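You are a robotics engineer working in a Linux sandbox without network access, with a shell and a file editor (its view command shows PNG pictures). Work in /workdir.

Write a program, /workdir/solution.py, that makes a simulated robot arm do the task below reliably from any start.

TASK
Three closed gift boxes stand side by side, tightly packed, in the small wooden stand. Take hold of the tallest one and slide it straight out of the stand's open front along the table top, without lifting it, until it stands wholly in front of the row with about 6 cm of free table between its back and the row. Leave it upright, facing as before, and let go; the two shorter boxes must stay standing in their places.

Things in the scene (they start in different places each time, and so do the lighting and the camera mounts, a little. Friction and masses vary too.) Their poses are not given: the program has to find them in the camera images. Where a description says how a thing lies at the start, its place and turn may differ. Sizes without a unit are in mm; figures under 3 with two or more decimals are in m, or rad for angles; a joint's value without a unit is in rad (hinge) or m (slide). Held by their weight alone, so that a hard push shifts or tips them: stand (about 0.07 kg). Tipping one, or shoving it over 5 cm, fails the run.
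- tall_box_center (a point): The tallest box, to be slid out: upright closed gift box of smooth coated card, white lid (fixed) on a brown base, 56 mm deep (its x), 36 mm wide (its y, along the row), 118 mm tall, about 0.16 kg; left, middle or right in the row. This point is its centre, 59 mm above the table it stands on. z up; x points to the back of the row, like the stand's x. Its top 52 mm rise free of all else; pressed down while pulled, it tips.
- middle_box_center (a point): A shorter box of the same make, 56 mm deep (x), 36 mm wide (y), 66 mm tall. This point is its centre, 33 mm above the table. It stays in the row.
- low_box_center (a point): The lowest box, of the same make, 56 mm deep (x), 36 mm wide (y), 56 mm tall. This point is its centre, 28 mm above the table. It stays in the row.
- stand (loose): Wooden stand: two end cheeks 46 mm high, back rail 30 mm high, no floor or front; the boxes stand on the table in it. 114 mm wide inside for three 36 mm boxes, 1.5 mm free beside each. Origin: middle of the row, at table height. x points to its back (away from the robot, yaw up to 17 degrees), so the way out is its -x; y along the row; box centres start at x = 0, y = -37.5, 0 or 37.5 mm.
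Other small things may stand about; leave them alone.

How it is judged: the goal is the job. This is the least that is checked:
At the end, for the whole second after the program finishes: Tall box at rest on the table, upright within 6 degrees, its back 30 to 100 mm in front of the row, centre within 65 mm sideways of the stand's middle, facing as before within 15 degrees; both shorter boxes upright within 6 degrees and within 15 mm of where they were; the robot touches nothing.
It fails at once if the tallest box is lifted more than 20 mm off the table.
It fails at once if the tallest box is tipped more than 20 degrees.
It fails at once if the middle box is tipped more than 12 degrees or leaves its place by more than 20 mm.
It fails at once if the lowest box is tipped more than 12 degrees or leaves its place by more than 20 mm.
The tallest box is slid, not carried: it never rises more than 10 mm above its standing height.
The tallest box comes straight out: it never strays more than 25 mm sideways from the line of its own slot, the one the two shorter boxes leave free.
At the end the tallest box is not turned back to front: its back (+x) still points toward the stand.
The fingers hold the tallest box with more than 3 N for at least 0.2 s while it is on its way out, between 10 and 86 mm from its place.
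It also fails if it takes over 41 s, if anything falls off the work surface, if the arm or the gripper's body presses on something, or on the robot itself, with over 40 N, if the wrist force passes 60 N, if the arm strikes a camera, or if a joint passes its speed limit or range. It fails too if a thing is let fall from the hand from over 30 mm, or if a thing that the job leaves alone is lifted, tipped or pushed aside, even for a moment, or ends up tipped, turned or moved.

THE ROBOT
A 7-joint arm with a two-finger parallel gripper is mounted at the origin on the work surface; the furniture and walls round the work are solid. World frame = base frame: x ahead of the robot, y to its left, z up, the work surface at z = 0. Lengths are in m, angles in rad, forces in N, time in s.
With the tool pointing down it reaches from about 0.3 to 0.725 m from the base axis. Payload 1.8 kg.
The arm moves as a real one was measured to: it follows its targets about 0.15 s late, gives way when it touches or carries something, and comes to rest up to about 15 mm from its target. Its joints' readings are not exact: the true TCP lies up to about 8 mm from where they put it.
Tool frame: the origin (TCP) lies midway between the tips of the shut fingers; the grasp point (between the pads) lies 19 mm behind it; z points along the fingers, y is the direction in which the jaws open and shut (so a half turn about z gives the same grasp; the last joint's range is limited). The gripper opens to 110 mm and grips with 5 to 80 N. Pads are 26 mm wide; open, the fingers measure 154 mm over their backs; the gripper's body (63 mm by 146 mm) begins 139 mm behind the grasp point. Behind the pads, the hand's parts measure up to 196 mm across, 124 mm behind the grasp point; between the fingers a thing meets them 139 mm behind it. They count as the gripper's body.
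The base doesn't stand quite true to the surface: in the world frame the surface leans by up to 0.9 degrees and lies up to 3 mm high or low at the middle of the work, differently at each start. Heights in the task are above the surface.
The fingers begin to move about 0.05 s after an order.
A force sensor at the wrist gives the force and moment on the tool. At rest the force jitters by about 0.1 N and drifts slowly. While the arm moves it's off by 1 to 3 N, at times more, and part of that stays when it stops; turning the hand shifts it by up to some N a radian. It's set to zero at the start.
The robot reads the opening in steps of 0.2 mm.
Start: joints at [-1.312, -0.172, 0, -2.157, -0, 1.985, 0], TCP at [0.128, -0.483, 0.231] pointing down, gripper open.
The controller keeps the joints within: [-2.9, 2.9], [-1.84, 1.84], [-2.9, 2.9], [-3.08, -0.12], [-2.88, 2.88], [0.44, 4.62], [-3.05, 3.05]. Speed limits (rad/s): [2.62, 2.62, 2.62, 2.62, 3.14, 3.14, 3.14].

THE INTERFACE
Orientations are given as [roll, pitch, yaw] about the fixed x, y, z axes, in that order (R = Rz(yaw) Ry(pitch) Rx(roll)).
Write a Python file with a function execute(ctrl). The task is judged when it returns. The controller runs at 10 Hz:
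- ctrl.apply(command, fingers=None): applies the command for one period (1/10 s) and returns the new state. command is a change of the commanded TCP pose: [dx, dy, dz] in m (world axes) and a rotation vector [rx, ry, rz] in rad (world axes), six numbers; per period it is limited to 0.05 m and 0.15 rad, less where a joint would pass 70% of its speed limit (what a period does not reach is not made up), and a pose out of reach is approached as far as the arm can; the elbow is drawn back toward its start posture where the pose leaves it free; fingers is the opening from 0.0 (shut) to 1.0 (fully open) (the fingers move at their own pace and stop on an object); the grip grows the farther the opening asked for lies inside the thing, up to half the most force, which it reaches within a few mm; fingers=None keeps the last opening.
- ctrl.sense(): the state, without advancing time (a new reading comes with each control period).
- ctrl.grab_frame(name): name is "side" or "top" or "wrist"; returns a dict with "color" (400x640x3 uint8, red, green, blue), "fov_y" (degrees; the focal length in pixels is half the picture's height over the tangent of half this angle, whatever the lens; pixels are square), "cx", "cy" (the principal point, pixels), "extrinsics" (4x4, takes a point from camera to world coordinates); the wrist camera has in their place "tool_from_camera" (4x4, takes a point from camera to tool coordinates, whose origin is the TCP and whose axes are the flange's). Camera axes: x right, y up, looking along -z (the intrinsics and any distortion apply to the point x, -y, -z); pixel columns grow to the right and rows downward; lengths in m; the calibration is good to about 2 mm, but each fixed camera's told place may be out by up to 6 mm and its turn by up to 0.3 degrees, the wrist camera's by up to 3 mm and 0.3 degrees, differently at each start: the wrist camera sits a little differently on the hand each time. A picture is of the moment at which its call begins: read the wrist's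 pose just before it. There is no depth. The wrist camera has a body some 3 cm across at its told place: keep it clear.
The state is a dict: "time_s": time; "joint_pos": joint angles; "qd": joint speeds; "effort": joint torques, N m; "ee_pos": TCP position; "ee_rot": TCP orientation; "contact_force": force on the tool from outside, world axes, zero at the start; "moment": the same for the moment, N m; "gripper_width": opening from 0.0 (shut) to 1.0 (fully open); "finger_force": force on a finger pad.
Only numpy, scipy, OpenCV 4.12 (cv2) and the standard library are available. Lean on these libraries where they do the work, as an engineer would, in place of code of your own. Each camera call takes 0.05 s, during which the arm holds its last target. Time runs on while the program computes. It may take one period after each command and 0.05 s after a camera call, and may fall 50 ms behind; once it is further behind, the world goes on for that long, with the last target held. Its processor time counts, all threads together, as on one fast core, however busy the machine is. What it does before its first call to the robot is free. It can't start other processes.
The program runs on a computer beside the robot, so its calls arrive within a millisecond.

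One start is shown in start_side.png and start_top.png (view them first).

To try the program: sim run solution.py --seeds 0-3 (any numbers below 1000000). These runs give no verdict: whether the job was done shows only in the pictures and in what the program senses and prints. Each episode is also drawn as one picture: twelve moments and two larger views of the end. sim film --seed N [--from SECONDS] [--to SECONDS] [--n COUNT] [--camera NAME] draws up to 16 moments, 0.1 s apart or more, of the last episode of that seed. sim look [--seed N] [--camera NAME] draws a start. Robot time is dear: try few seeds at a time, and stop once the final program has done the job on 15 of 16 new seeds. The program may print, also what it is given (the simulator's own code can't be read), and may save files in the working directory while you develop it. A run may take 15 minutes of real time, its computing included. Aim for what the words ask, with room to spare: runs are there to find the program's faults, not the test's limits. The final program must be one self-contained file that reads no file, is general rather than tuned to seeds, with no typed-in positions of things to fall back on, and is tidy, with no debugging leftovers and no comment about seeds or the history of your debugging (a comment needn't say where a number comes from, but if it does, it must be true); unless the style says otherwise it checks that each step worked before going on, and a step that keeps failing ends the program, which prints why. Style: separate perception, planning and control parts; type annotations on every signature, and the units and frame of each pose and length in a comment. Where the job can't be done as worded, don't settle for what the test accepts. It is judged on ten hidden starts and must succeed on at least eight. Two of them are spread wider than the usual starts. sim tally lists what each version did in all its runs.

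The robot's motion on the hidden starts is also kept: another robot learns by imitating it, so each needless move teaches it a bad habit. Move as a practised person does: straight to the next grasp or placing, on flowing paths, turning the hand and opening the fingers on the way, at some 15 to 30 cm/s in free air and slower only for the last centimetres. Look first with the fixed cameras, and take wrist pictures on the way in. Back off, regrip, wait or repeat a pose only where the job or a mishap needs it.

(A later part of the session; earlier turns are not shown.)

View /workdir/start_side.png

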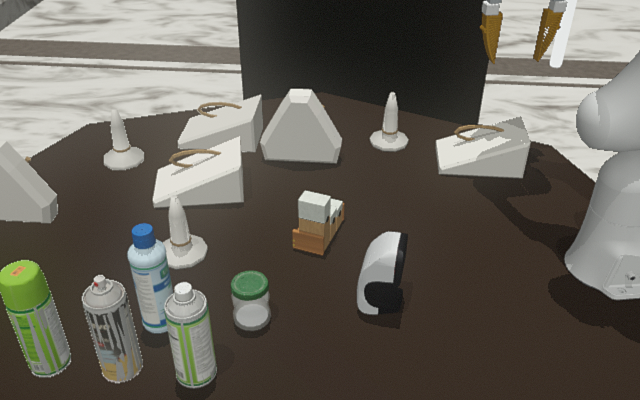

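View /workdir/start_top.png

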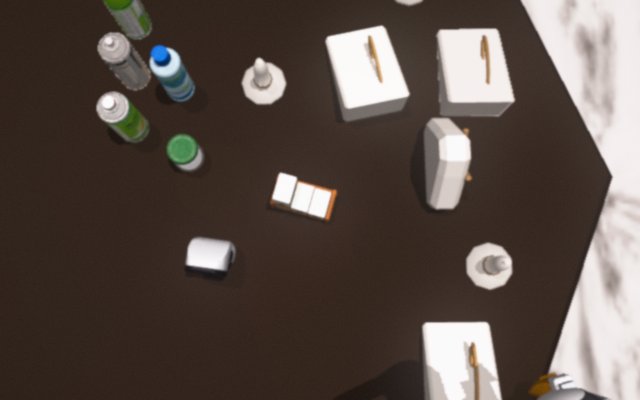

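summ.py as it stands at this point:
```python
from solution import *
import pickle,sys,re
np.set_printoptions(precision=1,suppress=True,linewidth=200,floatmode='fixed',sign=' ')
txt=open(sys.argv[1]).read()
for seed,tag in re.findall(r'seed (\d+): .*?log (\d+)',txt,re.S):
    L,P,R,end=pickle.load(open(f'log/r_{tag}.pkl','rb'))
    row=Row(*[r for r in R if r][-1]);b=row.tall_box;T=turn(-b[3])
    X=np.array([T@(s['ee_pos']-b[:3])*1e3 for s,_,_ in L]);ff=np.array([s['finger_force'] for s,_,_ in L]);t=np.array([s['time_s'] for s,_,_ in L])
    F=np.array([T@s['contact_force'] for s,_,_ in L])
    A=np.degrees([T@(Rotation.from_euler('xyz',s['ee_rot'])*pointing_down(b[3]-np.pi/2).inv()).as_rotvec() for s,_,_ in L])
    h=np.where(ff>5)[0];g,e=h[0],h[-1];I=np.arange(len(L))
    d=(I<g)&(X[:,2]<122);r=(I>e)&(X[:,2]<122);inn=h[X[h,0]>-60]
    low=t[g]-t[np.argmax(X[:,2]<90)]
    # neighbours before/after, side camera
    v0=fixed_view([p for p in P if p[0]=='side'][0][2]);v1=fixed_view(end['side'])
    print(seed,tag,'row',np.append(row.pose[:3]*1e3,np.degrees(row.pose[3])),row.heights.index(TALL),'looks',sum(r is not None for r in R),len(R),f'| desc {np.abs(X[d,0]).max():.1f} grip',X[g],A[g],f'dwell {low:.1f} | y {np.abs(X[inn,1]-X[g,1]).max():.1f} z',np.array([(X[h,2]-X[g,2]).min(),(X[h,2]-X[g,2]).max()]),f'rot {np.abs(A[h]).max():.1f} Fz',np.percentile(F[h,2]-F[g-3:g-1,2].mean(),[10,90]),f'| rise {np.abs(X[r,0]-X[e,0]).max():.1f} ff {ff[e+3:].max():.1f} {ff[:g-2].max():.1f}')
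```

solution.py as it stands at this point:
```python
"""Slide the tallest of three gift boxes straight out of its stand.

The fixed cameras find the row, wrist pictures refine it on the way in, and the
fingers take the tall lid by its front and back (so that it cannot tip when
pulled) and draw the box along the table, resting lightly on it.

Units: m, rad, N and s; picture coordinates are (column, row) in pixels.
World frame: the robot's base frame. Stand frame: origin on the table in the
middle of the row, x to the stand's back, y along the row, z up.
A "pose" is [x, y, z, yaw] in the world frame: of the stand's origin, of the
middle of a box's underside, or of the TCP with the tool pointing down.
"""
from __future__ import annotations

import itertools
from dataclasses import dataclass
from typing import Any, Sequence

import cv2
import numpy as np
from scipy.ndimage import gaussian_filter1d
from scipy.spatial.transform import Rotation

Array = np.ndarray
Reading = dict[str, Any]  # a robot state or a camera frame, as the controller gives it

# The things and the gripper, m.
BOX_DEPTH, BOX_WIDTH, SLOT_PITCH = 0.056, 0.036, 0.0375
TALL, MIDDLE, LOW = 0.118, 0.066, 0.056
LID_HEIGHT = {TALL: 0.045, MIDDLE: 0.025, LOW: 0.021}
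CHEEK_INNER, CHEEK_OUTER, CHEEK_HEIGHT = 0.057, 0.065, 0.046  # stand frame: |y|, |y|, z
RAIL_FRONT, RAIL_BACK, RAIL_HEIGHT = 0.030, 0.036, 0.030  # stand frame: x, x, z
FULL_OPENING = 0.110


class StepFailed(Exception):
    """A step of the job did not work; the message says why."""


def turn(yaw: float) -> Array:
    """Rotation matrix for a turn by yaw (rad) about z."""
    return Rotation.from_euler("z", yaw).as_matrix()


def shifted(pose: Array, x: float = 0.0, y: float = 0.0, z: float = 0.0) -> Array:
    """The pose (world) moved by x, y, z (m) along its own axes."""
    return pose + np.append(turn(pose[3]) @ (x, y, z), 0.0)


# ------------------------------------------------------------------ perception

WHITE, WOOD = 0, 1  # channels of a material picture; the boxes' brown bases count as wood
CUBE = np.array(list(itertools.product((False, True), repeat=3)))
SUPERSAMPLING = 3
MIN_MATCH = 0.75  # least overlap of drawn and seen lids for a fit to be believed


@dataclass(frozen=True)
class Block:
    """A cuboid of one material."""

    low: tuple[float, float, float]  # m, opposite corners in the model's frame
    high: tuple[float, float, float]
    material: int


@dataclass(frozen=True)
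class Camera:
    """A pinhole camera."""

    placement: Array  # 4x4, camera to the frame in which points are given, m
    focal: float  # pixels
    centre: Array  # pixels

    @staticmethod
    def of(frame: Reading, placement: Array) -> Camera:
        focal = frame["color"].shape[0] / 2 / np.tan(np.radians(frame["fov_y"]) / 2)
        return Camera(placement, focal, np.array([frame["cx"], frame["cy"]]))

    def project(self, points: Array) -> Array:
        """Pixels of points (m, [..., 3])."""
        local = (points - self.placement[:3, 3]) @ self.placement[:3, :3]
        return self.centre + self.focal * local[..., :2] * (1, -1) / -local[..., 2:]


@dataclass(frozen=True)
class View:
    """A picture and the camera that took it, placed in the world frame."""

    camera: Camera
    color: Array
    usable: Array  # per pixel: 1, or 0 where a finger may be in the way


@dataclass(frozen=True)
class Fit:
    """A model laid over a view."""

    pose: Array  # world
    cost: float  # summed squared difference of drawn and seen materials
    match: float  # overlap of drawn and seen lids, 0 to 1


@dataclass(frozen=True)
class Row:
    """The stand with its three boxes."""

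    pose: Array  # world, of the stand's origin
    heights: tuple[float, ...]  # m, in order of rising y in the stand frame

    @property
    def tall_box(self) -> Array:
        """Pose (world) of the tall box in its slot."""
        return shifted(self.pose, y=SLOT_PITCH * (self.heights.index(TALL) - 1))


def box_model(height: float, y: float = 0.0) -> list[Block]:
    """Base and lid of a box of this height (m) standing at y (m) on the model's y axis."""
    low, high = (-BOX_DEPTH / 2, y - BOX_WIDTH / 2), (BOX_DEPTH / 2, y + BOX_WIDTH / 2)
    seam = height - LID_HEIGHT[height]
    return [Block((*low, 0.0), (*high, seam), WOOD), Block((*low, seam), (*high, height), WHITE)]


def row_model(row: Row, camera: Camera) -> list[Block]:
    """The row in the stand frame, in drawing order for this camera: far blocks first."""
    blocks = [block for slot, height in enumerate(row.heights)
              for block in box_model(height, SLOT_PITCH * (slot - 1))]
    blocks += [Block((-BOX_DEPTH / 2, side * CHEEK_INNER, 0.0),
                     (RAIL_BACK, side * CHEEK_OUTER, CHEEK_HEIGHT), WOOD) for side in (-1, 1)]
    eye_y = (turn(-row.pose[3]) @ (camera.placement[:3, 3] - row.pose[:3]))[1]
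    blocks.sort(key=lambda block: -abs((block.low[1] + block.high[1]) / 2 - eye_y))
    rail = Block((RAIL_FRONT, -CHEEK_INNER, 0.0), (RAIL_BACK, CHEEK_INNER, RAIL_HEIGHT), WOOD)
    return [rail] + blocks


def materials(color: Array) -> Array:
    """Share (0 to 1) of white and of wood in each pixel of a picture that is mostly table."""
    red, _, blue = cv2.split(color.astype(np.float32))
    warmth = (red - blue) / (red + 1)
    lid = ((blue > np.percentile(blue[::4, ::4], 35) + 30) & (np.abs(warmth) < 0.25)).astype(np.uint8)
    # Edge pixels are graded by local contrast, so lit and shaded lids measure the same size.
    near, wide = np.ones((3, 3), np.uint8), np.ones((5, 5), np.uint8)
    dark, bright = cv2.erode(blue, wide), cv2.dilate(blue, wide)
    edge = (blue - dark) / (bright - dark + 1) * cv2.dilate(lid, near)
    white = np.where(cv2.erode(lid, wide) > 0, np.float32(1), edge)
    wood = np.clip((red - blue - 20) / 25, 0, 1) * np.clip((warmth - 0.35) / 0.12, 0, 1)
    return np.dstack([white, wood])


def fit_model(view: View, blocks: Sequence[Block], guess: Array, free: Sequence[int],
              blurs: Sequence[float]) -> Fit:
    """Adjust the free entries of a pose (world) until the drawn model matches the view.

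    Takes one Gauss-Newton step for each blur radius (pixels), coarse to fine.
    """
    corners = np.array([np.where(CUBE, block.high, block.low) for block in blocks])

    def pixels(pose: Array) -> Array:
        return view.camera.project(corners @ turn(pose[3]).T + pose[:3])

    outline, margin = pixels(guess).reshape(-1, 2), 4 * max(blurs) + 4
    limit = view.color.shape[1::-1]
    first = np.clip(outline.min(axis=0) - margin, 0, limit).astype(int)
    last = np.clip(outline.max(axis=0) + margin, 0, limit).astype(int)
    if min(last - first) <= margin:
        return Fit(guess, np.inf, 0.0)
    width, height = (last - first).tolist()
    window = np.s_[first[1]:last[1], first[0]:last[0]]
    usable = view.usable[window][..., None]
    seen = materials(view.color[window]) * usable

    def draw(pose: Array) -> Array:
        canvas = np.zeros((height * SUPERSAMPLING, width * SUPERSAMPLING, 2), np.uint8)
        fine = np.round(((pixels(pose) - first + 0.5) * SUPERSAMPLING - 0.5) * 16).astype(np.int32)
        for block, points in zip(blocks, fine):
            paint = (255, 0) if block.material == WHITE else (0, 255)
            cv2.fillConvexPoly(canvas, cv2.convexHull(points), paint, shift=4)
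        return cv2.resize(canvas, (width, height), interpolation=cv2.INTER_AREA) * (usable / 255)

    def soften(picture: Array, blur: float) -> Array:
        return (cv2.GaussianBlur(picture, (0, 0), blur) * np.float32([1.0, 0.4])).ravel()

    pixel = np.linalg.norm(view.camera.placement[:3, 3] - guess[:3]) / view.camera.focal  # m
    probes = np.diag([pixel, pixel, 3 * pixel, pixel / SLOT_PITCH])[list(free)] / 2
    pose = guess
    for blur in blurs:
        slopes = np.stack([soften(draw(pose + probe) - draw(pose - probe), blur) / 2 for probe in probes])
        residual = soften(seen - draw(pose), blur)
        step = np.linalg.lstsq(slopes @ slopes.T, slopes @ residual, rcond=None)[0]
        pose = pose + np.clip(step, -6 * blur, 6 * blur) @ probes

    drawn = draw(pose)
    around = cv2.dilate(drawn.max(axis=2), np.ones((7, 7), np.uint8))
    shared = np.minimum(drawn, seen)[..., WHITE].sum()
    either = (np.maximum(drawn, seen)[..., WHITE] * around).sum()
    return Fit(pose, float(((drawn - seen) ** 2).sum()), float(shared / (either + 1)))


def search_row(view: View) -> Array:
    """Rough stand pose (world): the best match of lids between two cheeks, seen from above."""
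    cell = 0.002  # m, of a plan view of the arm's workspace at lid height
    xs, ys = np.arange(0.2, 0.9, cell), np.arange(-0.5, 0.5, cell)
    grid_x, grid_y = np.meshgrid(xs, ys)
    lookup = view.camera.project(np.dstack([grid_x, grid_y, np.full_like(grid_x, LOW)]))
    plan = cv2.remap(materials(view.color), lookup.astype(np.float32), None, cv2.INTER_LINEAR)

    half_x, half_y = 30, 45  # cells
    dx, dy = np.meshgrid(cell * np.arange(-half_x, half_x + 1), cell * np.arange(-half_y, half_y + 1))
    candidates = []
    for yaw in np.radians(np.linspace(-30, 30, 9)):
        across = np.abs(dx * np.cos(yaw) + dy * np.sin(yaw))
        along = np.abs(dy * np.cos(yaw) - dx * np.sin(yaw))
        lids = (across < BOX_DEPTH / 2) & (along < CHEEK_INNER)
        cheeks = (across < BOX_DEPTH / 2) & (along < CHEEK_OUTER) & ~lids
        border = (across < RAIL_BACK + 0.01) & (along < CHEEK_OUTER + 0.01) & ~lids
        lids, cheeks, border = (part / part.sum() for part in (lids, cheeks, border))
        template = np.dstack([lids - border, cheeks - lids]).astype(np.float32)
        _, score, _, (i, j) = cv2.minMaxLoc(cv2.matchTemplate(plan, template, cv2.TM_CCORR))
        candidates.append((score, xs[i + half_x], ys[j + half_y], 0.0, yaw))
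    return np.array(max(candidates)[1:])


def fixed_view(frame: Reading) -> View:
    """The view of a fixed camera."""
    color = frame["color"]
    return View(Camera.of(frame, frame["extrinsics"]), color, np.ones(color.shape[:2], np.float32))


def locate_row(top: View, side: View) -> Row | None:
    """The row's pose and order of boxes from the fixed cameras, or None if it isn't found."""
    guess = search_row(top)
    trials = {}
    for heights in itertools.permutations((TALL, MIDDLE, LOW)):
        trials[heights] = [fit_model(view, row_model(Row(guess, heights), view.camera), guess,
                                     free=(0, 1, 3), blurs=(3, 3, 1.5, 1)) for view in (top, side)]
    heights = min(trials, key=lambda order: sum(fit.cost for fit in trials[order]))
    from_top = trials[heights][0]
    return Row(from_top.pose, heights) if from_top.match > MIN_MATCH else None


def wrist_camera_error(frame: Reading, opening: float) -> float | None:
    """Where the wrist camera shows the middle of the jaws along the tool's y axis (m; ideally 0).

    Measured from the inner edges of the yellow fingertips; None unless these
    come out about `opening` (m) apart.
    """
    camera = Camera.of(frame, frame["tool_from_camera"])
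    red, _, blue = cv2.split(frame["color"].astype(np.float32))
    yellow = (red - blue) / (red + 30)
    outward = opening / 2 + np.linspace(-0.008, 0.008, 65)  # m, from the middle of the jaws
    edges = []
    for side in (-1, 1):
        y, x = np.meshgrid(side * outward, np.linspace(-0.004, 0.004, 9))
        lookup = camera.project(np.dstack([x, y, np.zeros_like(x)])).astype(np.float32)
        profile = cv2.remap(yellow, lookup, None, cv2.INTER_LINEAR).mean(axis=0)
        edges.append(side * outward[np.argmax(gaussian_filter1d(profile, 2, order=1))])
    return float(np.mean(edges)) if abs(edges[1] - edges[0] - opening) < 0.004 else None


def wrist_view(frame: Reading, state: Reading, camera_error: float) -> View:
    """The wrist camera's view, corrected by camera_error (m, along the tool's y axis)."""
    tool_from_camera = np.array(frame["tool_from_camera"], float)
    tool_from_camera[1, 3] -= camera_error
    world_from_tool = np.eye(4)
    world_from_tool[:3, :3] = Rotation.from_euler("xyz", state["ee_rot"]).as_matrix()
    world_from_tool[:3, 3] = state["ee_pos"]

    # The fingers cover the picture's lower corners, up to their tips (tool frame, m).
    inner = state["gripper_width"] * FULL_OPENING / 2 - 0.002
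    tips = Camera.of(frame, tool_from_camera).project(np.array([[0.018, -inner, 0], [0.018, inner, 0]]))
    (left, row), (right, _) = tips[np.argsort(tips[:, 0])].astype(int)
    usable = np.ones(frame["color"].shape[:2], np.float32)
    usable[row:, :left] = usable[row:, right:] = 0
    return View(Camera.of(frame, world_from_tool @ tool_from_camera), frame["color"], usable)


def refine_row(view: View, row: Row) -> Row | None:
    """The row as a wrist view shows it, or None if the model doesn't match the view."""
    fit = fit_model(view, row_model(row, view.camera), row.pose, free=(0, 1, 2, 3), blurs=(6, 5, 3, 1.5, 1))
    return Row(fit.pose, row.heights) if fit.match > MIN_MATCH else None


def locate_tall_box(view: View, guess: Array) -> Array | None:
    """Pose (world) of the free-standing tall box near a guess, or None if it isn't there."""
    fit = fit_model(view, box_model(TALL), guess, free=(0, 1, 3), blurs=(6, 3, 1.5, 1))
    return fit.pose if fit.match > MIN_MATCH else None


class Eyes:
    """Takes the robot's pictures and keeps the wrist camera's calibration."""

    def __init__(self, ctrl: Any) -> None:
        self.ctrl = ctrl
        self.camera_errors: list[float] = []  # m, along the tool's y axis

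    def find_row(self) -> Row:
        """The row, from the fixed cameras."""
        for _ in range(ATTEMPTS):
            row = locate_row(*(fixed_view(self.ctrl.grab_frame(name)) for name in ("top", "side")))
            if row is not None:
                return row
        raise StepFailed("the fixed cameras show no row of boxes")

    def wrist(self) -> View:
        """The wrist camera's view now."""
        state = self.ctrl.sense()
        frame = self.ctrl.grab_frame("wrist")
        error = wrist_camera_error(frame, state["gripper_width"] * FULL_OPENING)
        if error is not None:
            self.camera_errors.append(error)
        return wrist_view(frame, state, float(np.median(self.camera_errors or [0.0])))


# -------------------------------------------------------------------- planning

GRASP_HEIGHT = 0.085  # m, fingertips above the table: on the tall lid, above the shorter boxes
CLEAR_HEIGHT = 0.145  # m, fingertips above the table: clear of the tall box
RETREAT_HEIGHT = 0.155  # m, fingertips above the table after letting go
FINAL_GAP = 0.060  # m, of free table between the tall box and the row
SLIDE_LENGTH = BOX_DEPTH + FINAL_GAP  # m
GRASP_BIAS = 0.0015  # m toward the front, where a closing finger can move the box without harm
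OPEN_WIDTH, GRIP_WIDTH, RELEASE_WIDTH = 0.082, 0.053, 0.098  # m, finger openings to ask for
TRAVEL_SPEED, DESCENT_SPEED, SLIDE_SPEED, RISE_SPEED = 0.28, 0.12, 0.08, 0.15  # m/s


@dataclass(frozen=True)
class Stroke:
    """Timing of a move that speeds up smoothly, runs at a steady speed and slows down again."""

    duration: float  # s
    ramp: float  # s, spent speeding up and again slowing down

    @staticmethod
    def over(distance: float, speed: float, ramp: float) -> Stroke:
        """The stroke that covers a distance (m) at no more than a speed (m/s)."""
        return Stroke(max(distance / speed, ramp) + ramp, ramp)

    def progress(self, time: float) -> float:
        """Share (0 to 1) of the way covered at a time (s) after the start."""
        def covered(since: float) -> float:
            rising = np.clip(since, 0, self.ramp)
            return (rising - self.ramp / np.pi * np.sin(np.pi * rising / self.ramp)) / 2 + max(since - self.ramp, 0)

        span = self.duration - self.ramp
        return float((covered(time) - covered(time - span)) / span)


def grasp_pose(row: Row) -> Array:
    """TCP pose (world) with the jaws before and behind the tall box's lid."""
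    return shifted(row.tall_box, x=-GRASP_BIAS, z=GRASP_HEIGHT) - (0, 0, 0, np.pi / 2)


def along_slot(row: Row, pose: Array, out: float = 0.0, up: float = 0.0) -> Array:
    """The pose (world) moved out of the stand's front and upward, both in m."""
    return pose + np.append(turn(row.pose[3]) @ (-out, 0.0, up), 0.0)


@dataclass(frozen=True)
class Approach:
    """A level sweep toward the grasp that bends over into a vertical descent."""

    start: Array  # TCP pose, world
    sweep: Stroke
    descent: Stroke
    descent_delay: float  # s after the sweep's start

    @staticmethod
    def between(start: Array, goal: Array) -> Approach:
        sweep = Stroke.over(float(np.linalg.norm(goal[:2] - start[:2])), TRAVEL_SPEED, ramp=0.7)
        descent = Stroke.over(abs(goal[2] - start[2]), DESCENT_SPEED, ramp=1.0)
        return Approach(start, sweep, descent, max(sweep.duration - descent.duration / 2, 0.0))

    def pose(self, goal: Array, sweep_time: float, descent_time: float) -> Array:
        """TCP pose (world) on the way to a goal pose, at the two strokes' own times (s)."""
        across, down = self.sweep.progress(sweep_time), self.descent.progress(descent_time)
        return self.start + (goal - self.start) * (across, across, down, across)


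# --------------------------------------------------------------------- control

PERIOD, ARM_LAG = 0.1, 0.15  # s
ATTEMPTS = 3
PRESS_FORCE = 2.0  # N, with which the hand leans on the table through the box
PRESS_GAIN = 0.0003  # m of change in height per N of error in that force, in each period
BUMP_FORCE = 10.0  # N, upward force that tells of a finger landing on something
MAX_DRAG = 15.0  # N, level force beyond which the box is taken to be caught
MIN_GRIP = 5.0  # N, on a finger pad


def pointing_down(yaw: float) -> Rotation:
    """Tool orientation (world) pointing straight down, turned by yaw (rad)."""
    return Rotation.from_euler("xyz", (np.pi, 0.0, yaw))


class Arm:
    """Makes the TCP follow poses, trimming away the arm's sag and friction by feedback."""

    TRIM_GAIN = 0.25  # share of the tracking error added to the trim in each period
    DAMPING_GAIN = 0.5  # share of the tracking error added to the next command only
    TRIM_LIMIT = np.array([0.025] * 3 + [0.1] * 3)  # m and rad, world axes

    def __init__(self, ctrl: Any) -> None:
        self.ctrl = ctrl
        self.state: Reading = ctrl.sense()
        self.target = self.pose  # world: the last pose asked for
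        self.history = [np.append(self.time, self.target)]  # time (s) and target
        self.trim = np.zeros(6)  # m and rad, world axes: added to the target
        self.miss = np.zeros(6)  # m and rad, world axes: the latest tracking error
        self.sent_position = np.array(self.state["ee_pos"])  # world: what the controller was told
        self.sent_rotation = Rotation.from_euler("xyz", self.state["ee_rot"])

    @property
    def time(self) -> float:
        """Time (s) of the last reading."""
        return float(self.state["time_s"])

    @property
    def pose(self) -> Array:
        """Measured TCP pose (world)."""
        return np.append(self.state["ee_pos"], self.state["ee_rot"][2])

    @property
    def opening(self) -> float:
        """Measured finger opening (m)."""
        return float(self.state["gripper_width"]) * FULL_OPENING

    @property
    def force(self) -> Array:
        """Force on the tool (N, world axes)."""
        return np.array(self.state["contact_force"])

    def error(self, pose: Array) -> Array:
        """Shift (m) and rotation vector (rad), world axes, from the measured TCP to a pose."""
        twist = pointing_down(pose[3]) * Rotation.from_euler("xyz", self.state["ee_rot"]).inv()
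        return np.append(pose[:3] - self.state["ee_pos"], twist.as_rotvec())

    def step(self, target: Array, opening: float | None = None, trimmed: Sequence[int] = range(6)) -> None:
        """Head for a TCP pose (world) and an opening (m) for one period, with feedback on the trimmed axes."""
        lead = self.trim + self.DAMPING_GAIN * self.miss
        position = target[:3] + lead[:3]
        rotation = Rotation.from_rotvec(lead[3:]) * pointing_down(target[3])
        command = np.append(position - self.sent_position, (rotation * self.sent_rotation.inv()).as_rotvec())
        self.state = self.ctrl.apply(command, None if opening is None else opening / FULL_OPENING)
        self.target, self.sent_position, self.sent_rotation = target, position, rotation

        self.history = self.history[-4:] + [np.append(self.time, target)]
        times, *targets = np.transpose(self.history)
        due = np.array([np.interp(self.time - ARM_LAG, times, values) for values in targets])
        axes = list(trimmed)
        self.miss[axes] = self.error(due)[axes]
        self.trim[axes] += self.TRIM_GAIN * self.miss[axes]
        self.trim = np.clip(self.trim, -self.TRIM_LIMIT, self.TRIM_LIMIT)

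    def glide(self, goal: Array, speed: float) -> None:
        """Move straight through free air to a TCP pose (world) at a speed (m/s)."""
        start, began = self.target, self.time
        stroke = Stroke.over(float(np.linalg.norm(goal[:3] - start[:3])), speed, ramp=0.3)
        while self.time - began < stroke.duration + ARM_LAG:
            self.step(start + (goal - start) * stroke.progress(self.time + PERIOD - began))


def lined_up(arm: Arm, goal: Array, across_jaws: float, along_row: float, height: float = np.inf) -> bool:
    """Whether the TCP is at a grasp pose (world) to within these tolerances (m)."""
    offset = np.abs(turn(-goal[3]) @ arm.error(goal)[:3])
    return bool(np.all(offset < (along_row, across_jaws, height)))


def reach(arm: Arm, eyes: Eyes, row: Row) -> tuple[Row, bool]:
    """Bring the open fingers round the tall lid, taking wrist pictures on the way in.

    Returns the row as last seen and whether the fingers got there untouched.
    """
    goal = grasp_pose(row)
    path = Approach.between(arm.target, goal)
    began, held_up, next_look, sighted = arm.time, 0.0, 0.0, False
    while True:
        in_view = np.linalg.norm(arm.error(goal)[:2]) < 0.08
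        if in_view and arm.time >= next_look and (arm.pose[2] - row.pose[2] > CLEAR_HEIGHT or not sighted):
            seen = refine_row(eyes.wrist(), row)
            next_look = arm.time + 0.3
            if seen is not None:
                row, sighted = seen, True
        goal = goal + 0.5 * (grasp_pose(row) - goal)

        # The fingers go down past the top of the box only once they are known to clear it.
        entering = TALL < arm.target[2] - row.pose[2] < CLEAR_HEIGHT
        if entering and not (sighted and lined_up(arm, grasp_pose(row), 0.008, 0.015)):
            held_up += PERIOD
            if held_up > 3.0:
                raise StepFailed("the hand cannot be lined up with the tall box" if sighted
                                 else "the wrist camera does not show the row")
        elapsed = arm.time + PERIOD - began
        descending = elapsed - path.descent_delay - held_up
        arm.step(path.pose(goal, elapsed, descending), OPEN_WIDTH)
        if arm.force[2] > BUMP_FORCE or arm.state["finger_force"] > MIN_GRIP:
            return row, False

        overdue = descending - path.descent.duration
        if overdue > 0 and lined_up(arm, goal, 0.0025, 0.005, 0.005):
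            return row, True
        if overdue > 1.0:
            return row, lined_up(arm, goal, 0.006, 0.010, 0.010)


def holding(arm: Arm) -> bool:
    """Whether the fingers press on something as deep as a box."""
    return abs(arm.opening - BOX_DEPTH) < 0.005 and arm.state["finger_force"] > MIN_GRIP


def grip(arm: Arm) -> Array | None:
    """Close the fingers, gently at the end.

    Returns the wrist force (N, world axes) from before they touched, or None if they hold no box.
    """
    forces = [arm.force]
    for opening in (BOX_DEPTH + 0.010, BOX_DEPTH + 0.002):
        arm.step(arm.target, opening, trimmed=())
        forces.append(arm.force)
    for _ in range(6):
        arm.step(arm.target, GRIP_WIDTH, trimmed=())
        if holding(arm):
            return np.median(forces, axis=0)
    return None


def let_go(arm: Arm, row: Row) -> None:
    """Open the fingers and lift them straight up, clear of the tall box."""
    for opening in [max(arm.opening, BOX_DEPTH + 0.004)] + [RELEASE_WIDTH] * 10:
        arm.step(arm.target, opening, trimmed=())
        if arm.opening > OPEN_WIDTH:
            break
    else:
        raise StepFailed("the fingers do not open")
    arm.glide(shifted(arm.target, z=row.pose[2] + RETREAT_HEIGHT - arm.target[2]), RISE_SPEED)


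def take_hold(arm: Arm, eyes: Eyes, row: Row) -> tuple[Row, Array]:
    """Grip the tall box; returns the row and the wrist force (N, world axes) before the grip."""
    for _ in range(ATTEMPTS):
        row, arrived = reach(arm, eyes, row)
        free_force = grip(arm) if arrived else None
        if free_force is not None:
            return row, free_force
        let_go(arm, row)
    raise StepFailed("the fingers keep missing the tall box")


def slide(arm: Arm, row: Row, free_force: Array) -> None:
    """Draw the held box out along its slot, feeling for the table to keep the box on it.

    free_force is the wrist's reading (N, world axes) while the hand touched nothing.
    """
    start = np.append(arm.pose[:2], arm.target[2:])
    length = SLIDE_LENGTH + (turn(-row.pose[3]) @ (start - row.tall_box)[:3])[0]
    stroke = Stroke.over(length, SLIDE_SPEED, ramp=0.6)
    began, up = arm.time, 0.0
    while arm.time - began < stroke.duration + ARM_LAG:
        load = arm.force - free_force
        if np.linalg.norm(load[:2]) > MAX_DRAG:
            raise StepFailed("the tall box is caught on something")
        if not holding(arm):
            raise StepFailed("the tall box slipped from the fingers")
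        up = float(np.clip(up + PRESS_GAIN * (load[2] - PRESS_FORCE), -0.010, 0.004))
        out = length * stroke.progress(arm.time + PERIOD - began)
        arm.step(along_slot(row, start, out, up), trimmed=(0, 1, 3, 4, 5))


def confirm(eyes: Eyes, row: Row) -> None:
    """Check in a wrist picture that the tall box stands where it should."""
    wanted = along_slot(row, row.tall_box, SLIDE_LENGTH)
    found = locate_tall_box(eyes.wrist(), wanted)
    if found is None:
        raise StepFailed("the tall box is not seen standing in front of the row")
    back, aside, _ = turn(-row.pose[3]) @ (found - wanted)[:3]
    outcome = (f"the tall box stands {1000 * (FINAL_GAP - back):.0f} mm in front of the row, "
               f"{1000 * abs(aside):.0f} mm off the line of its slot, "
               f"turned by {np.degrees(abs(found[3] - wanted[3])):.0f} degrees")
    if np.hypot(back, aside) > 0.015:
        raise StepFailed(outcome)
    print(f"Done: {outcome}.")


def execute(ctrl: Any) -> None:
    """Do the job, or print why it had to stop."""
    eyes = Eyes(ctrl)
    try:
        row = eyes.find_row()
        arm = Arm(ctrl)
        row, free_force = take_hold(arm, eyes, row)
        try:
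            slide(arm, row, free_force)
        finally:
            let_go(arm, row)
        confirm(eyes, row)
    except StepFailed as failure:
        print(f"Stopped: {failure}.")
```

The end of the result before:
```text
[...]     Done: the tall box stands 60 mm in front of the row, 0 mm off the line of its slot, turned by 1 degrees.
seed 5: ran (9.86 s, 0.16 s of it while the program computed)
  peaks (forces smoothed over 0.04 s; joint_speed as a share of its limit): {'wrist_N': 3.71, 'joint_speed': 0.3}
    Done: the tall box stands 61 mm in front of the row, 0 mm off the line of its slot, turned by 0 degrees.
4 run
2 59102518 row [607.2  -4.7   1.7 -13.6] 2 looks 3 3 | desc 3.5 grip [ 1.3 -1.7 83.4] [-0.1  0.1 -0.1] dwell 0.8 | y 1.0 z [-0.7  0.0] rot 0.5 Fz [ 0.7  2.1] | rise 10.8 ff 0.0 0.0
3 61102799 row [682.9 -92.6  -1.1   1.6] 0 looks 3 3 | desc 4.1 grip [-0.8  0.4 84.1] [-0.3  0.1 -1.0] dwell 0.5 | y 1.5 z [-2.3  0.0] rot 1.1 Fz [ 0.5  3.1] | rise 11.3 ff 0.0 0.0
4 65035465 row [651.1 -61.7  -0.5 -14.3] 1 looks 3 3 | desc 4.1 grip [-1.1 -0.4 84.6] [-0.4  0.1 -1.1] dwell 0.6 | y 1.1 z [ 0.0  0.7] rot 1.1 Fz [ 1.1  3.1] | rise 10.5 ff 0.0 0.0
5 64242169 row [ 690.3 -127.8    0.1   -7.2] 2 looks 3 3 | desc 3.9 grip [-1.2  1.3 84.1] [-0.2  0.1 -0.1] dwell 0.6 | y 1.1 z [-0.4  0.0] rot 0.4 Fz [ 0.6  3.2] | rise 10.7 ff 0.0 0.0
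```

```bash
cd /workdir; cat > cmp.py <<'E'
from solution import *
import pickle,sys,re
rows=[]
for seed,tag in re.findall(r'seed (\d+): .*?log (\d+)',open(sys.argv[1]).read(),re.S):
    L,P,R,end=pickle.load(open(f'log/r_{tag}.pkl','rb'));row=Row(*[r for r in R if r][-1])
    v0=fixed_view([p for p in P if p[0]=='side'][0][2]);u=v0.camera.project(shifted(row.pose,x=-.05,z=.06)[:3]).astype(int)
    w=np.s_[u[1]-55:u[1]+55,u[0]-65:u[0]+65];a=v0.color[w];b=end['side']['color'][w]
    up=lambda i:cv2.resize(i,(390,330),interpolation=cv2.INTER_CUBIC)
    ims=[up(a),up(b),up(np.dstack([a[...,0],b[...,0],b[...,0]]))]
    _,s,f=P[-1];v=wrist_view(f,s,wrist_camera_error(f,s['gripper_width']*.11) or 0);im=cv2.resize(f['color'],None,fx=2,fy=2,interpolation=cv2.INTER_CUBIC)
    for k,h in enumerate(row.heights):
        p=shifted(row.pose,x=-SLIDE_LENGTH*(h==TALL),y=SLOT_PITCH*(k-1))
        q=np.array([shifted(p,x,y,h)[:3] for x,y in((-.028,-.018),(-.028,.018),(.028,.018),(.028,-.018))])
        cv2.polylines(im,[np.round((v.camera.project(q)*2+.5)*8).astype(np.int32)],True,(255,0,0),1,cv2.LINE_AA,3)
    ims.append(im[200:530,180:800]);r=np.hstack(ims)[...,::-1].copy();cv2.putText(r,seed,(5,25),0,.9,(0,255,0),2);rows.append(r)
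for i in range(0,len(rows),6):cv2.imwrite(f'c{i//6}.png',np.vstack(rows[i:i+6]))
E
python3 cmp.py o.txt
```

View /workdir/c0.png

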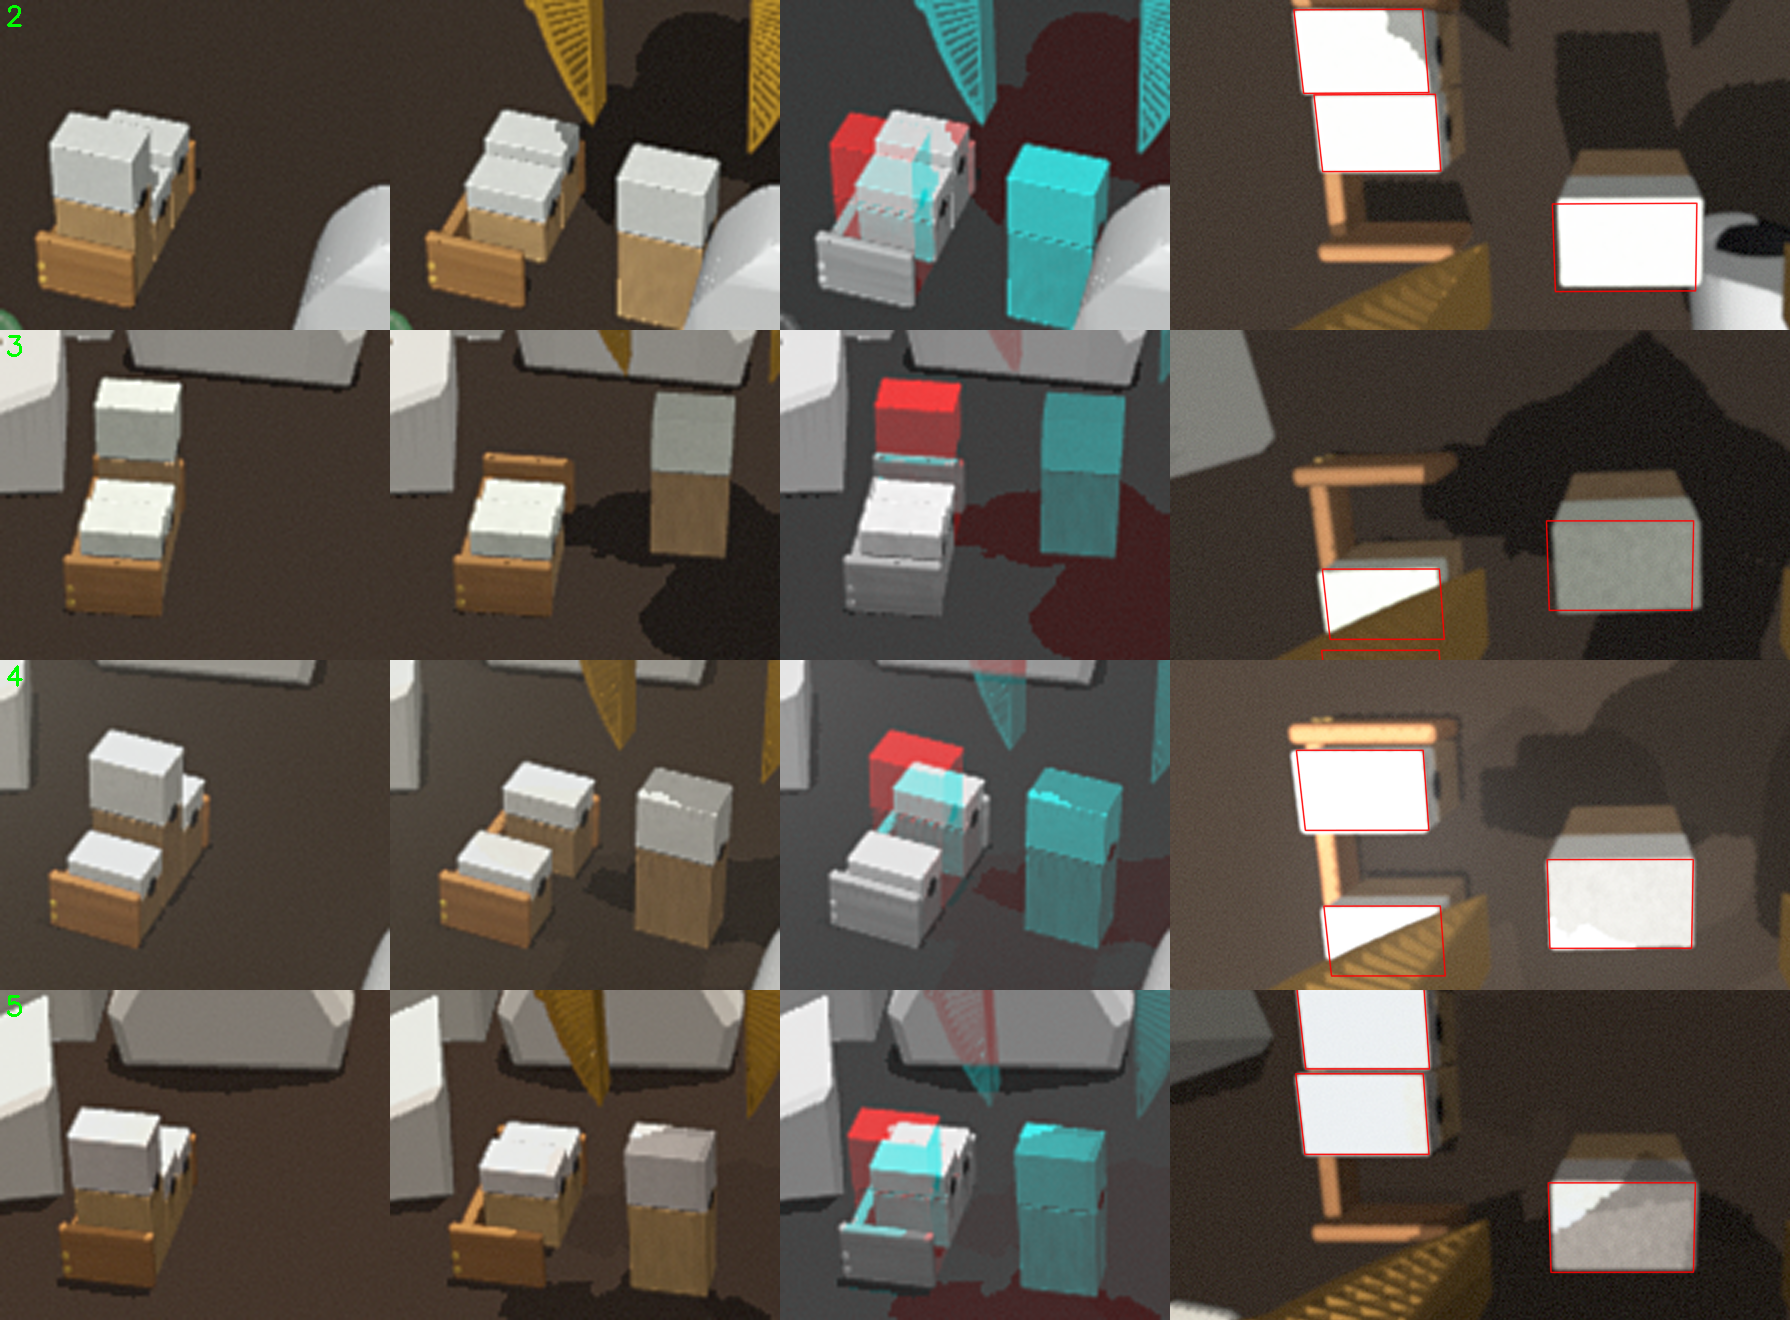

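```bash
cd /workdir; mkdir -p looks; for s in $(seq 100 139); do p=$(sim look --seed $s --camera top | cut -d' ' -f2); mv $p looks/t$s.png; done
cat > st.py <<'E'
from solution import *
import pickle,glob
np.set_printoptions(precision=3,suppress=True,linewidth=200)
s,f=pickle.load(open(sorted(glob.glob('data/*'))[0],'rb'));tiles=[];M=[]
for n in sorted(glob.glob('looks/*')):
    fr=dict(f['top'],color=cv2.imread(n)[...,::-1].copy());v=fixed_view(fr);g=search_row(v)
    fits=sorted([(ft.cost,ft.match,o,ft.pose) for o in itertools.permutations((TALL,MIDDLE,LOW)) for ft in[fit_model(v,row_model(Row(g,o),v.camera),g,(0,1,3),(3,3,1.5,1))]],key=lambda a:a[0])
    c,m,o,p=fits[0];M.append(np.r_[p,m]);u=v.camera.project(shifted(Row(p,o).tall_box,z=TALL)[:3]).astype(int)
    im=fr['color'][...,::-1].copy();cv2.circle(im,tuple(u.tolist()),2,(0,0,255),-1);tiles.append(cv2.resize(im[60:290,170:450],None,fx=.8,fy=.8))
print(np.min(M,0),np.max(M,0));cv2.imwrite('m.png',np.vstack([np.hstack(tiles[i:i+8]) for i in range(0,40,8)]))
# lighting stress
for gain in([.55]*3,[1.4]*3,[1.1,1,.85],[.88,1,1.12]):
    ok=0
    for n in sorted(glob.glob('data/*')):
        s,f=pickle.load(open(n,'rb'));r0=locate_row(*[fixed_view(f[c]) for c in('top','side')])
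        r=locate_row(*[fixed_view(dict(f[c],color=np.clip(f[c]['color']*np.array(gain),0,255).astype(np.uint8))) for c in('top','side')])
        ok+=r is not None and np.linalg.norm((r.tall_box-r0.tall_box)[:2])<.004
    w=[]
    for n in glob.glob('log/r_*'):
        L,P,R,end=pickle.load(open(n,'rb'));row=Row(*R[-1])
        for _,s,fr in P[2:-1]:
            v=wrist_view(dict(fr,color=np.clip(fr['color']*np.array(gain),0,255).astype(np.uint8)),s,0);w.append(fit_model(v,row_model(row,v.camera),row.pose,(0,1,2,3),(6,5,3,1.5,1)).match)
    print(gain,ok,min(w))
g=np.random.default_rng(0)
for n in glob.glob('log/r_*'):
    L,P,R,end=pickle.load(open(n,'rb'));row=Row(*R[-1])
    for _,s,fr in P[2:-1]:
        v=wrist_view(fr,s,0);b=refine_row(v,row);E=[]
        for k in range(12):
            a=k*np.pi/6;r=refine_row(v,Row(b.pose+[.02*np.cos(a),.02*np.sin(a),g.uniform(-.01,.01),g.uniform(-.07,.07)],row.heights))
            E.append(np.nan if r is None else np.linalg.norm((r.pose-b.pose)[:3])*1e3)
        wrong=[fit_model(v,row_model(Row(row.pose,o),v.camera),row.pose,(0,1,2,3),(6,5,3,1.5,1)).match for o in itertools.permutations((TALL,MIDDLE,LOW)) if o.index(TALL)!=row.heights.index(TALL)]
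        print(np.round(E,1),round(max(wrong),2))
E
python3 st.py
```

View /workdir/m.png

```text
[ 0.482 -0.216  0.    -0.335  0.867] [0.647 0.117 0.    0.274 0.933]
[0.55, 0.55, 0.55] 8 0.8512480854988098
[1.4, 1.4, 1.4] 8 0.9430800080299377
[1.1, 1, 0.85] 6 0.2989361882209778
[0.88, 1, 1.12] 8 0.7554036378860474
[0.4 0.  0.7 0.8 0.4 0.3 0.2 0.7 0.4 0.8 0.1 0.2] 0.79
[0.1 0.1 0.2 0.1 0.2 0.2 0.1 0.  0.  0.  0.  0. ] 0.78
[0.1 1.6 1.1 0.6 1.6 0.1 0.2 0.  0.5 1.3 0.1 0.1] 0.77
[0.  0.  0.3 0.5 0.4 0.2 0.2 0.2 0.3 0.1 0.1 0.4] 0.84
[0.2 0.5 0.7 0.3 0.5 0.6 0.6 0.3 0.4 0.4 0.8 0.4] 0.83
[0.3 0.8 0.4 1.5 0.2 0.6 0.6 0.1 0.2 0.1 0.  0.3] 0.84
[0.  0.1 0.  0.1 0.1 0.3 0.1 0.1 0.2 0.2 0.2 0.2] 0.79
[0.  0.1 0.2 0.9 0.1 0.1 0.  0.1 0.  0.2 0.1 0.1] 0.77
[0.1 1.9 1.5 4.8 2.2 0.2 0.2 0.2 1.  2.7 0.3 0.4] 0.77
[1.  1.1 0.2 0.2 0.9 1.  0.6 0.3 0.5 0.6 1.2 1. ] 0.87
[0.2 0.3 0.5 0.5 0.1 0.1 1.  0.8 0.7 1.6 0.7 0.5] 0.83
[0.1 0.2 0.2 0.8 0.2 0.2 0.7 0.1 0.2 0.2 0.1 0.5] 0.82
```

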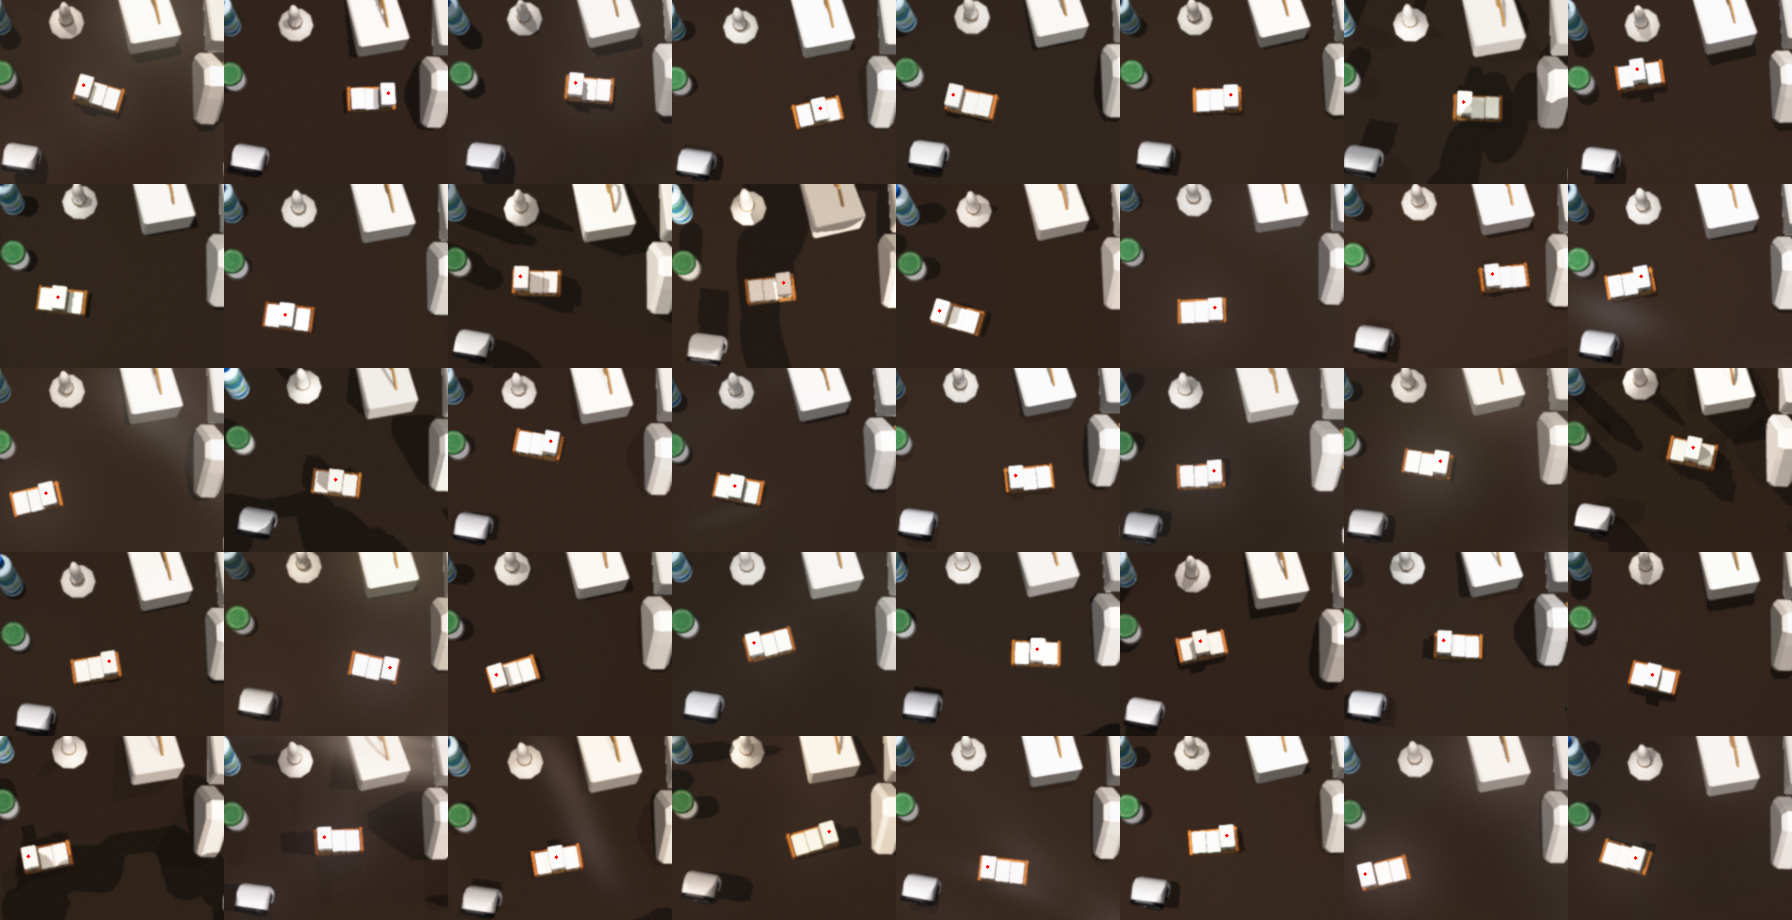

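```bash
cd /workdir; python3 - <<'E'
s=open('solution.py').read()
def rep(a,b):
    global s
    assert a in s,a
    s=s.replace(a,b)
rep('''def materials(''','''def balanced(color: Array) -> Array:
    """The picture with the light's tint taken out, as judged from its pale, unclipped pixels."""
    sample = color[::4, ::4].reshape(-1, 3).astype(np.float32)
    least, most = sample.min(axis=1), sample.max(axis=1)
    pale = sample[(least > 80) & (least > 0.55 * most) & (most < 250)]
    if len(pale) < 20:
        return color.astype(np.float32)
    return color / np.median(pale / pale.mean(axis=1, keepdims=True), axis=0)


def materials(''')
rep('''    red, _, blue = cv2.split(color.astype(np.float32))
    warmth''','''    red, _, blue = cv2.split(color)
    warmth''')
rep('''np.abs(warmth) < 0.25''','''np.abs(warmth) < 0.28''')
rep('''    color = frame["color"]
''','''    color = balanced(frame["color"])
''')
rep('''tool_from_camera), frame["color"], usable)''','''tool_from_camera), balanced(frame["color"]), usable)''')
rep('''    color: Array
''','''    color: Array  # white-balanced red, green, blue
''')
open('solution.py','w').write(s)
E
sed -i 's/\[1.1,1,.85\]/[1.1,1,.85],[1.15,1,.75]/' st.py; python3 st.py | head -8; cat solution.py wrap.txt > dev.py; for s in 111 135 106 132; do sim run dev.py --seeds $s; done > o.txt; grep -v -e drawn -e printed -e log o.txt; python3 summ.py o.txt; python3 cmp.py o.txt
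```

View /workdir/c0.png

```text
[ 0.482 -0.216  0.    -0.334  0.889] [0.647 0.117 0.    0.273 0.931]
[0.55, 0.55, 0.55] 8 0.8514559864997864
[1.4, 1.4, 1.4] 8 0.9445801377296448
[1.1, 1, 0.85] 8 0.9268275499343872
[1.15, 1, 0.75] 8 0.9283003211021423
[0.88, 1, 1.12] 8 0.9316303133964539
[0.9 0.5 0.6 0.8 0.8 0.4 0.4 0.7 0.1 0.9 0.4 0.4] 0.79
[0.  0.  0.1 0.1 0.2 0.2 0.1 0.1 0.2 0.1 0.1 0.1] 0.78
seed 111: ran (9.52 s, 0.12 s of it while the program computed)
  peaks (forces smoothed over 0.04 s; joint_speed as a share of its limit): {'wrist_N': 3.74, 'joint_speed': 0.24}
    Done: the tall box stands 61 mm in front of the row, 1 mm off the line of its slot, turned by 1 degrees.
1 run
seed 135: ran (9.24 s, 0.14 s of it while the program computed)
  peaks (forces smoothed over 0.04 s; joint_speed as a share of its limit): {'wrist_N': 4.54, 'joint_speed': 0.2}
    Done: the tall box stands 59 mm in front of the row, 3 mm off the line of its slot, turned by 1 degrees.
1 run
seed 106: ran (9.43 s, 0.13 s of it while the program computed)
  peaks (forces smoothed over 0.04 s; joint_speed as a share of its limit): {'wrist_N': 3.39, 'joint_speed': 0.24}
    Done: the tall box stands 60 mm in front of the row, 1 mm off the line of its slot, turned by 2 degrees.
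1 run
seed 132: ran (9.89 s, 0.14 s of it while the program computed)
  peaks (forces smoothed over 0.04 s; joint_speed as a share of its limit): {'wrist_N': 3.84, 'joint_speed': 0.26}
    Done: the tall box stands 63 mm in front of the row, 0 mm off the line of its slot, turned by 0 degrees.
1 run
111 58281076 row [599.6 -35.2   0.1   5.4] 0 looks 3 3 | desc 2.4 grip [-0.1 -3.3 84.0] [-0.8  0.3 -0.0] dwell 0.5 | y 2.6 z [-0.0  0.2] rot 1.1 Fz [ 0.9  2.4] | rise 9.8 ff 0.0 0.0
135 61279251 row [ 575.7 -167.8   -5.9   17.0] 0 looks 3 3 | desc 2.9 grip [-0.6 -1.2 85.0] [-0.6  0.5  0.2] dwell 0.5 | y 4.2 z [-0.2  0.8] rot 1.2 Fz [ 1.1  3.6] | rise 6.3 ff 0.0 0.0
106 62000117 row [ 594.5 -171.1    3.3   -0.7] 2 looks 3 3 | desc 2.7 grip [-0.5 -4.3 83.4] [-0.9  0.2 -0.3] dwell 0.6 | y 2.2 z [-1.3  0.1] rot 0.9 Fz [ 0.5  2.3] | rise 9.7 ff 0.0 0.0
132 60587502 row [ 530.9   68.5    7.3   13.6] 2 looks 2 2 | desc 3.3 grip [-0.4 -0.1 84.0] [-0.2  0.1  0.0] dwell 0.5 | y 2.3 z [-0.8  0.0] rot 1.1 Fz [ 0.3  3.0] | rise 12.8 ff 0.0 0.0
[ WARN:0@0.292] global loadsave.cpp:1063 imwrite_ Unsupported depth image for selected encoder is fallbacked to CV_8U.
```

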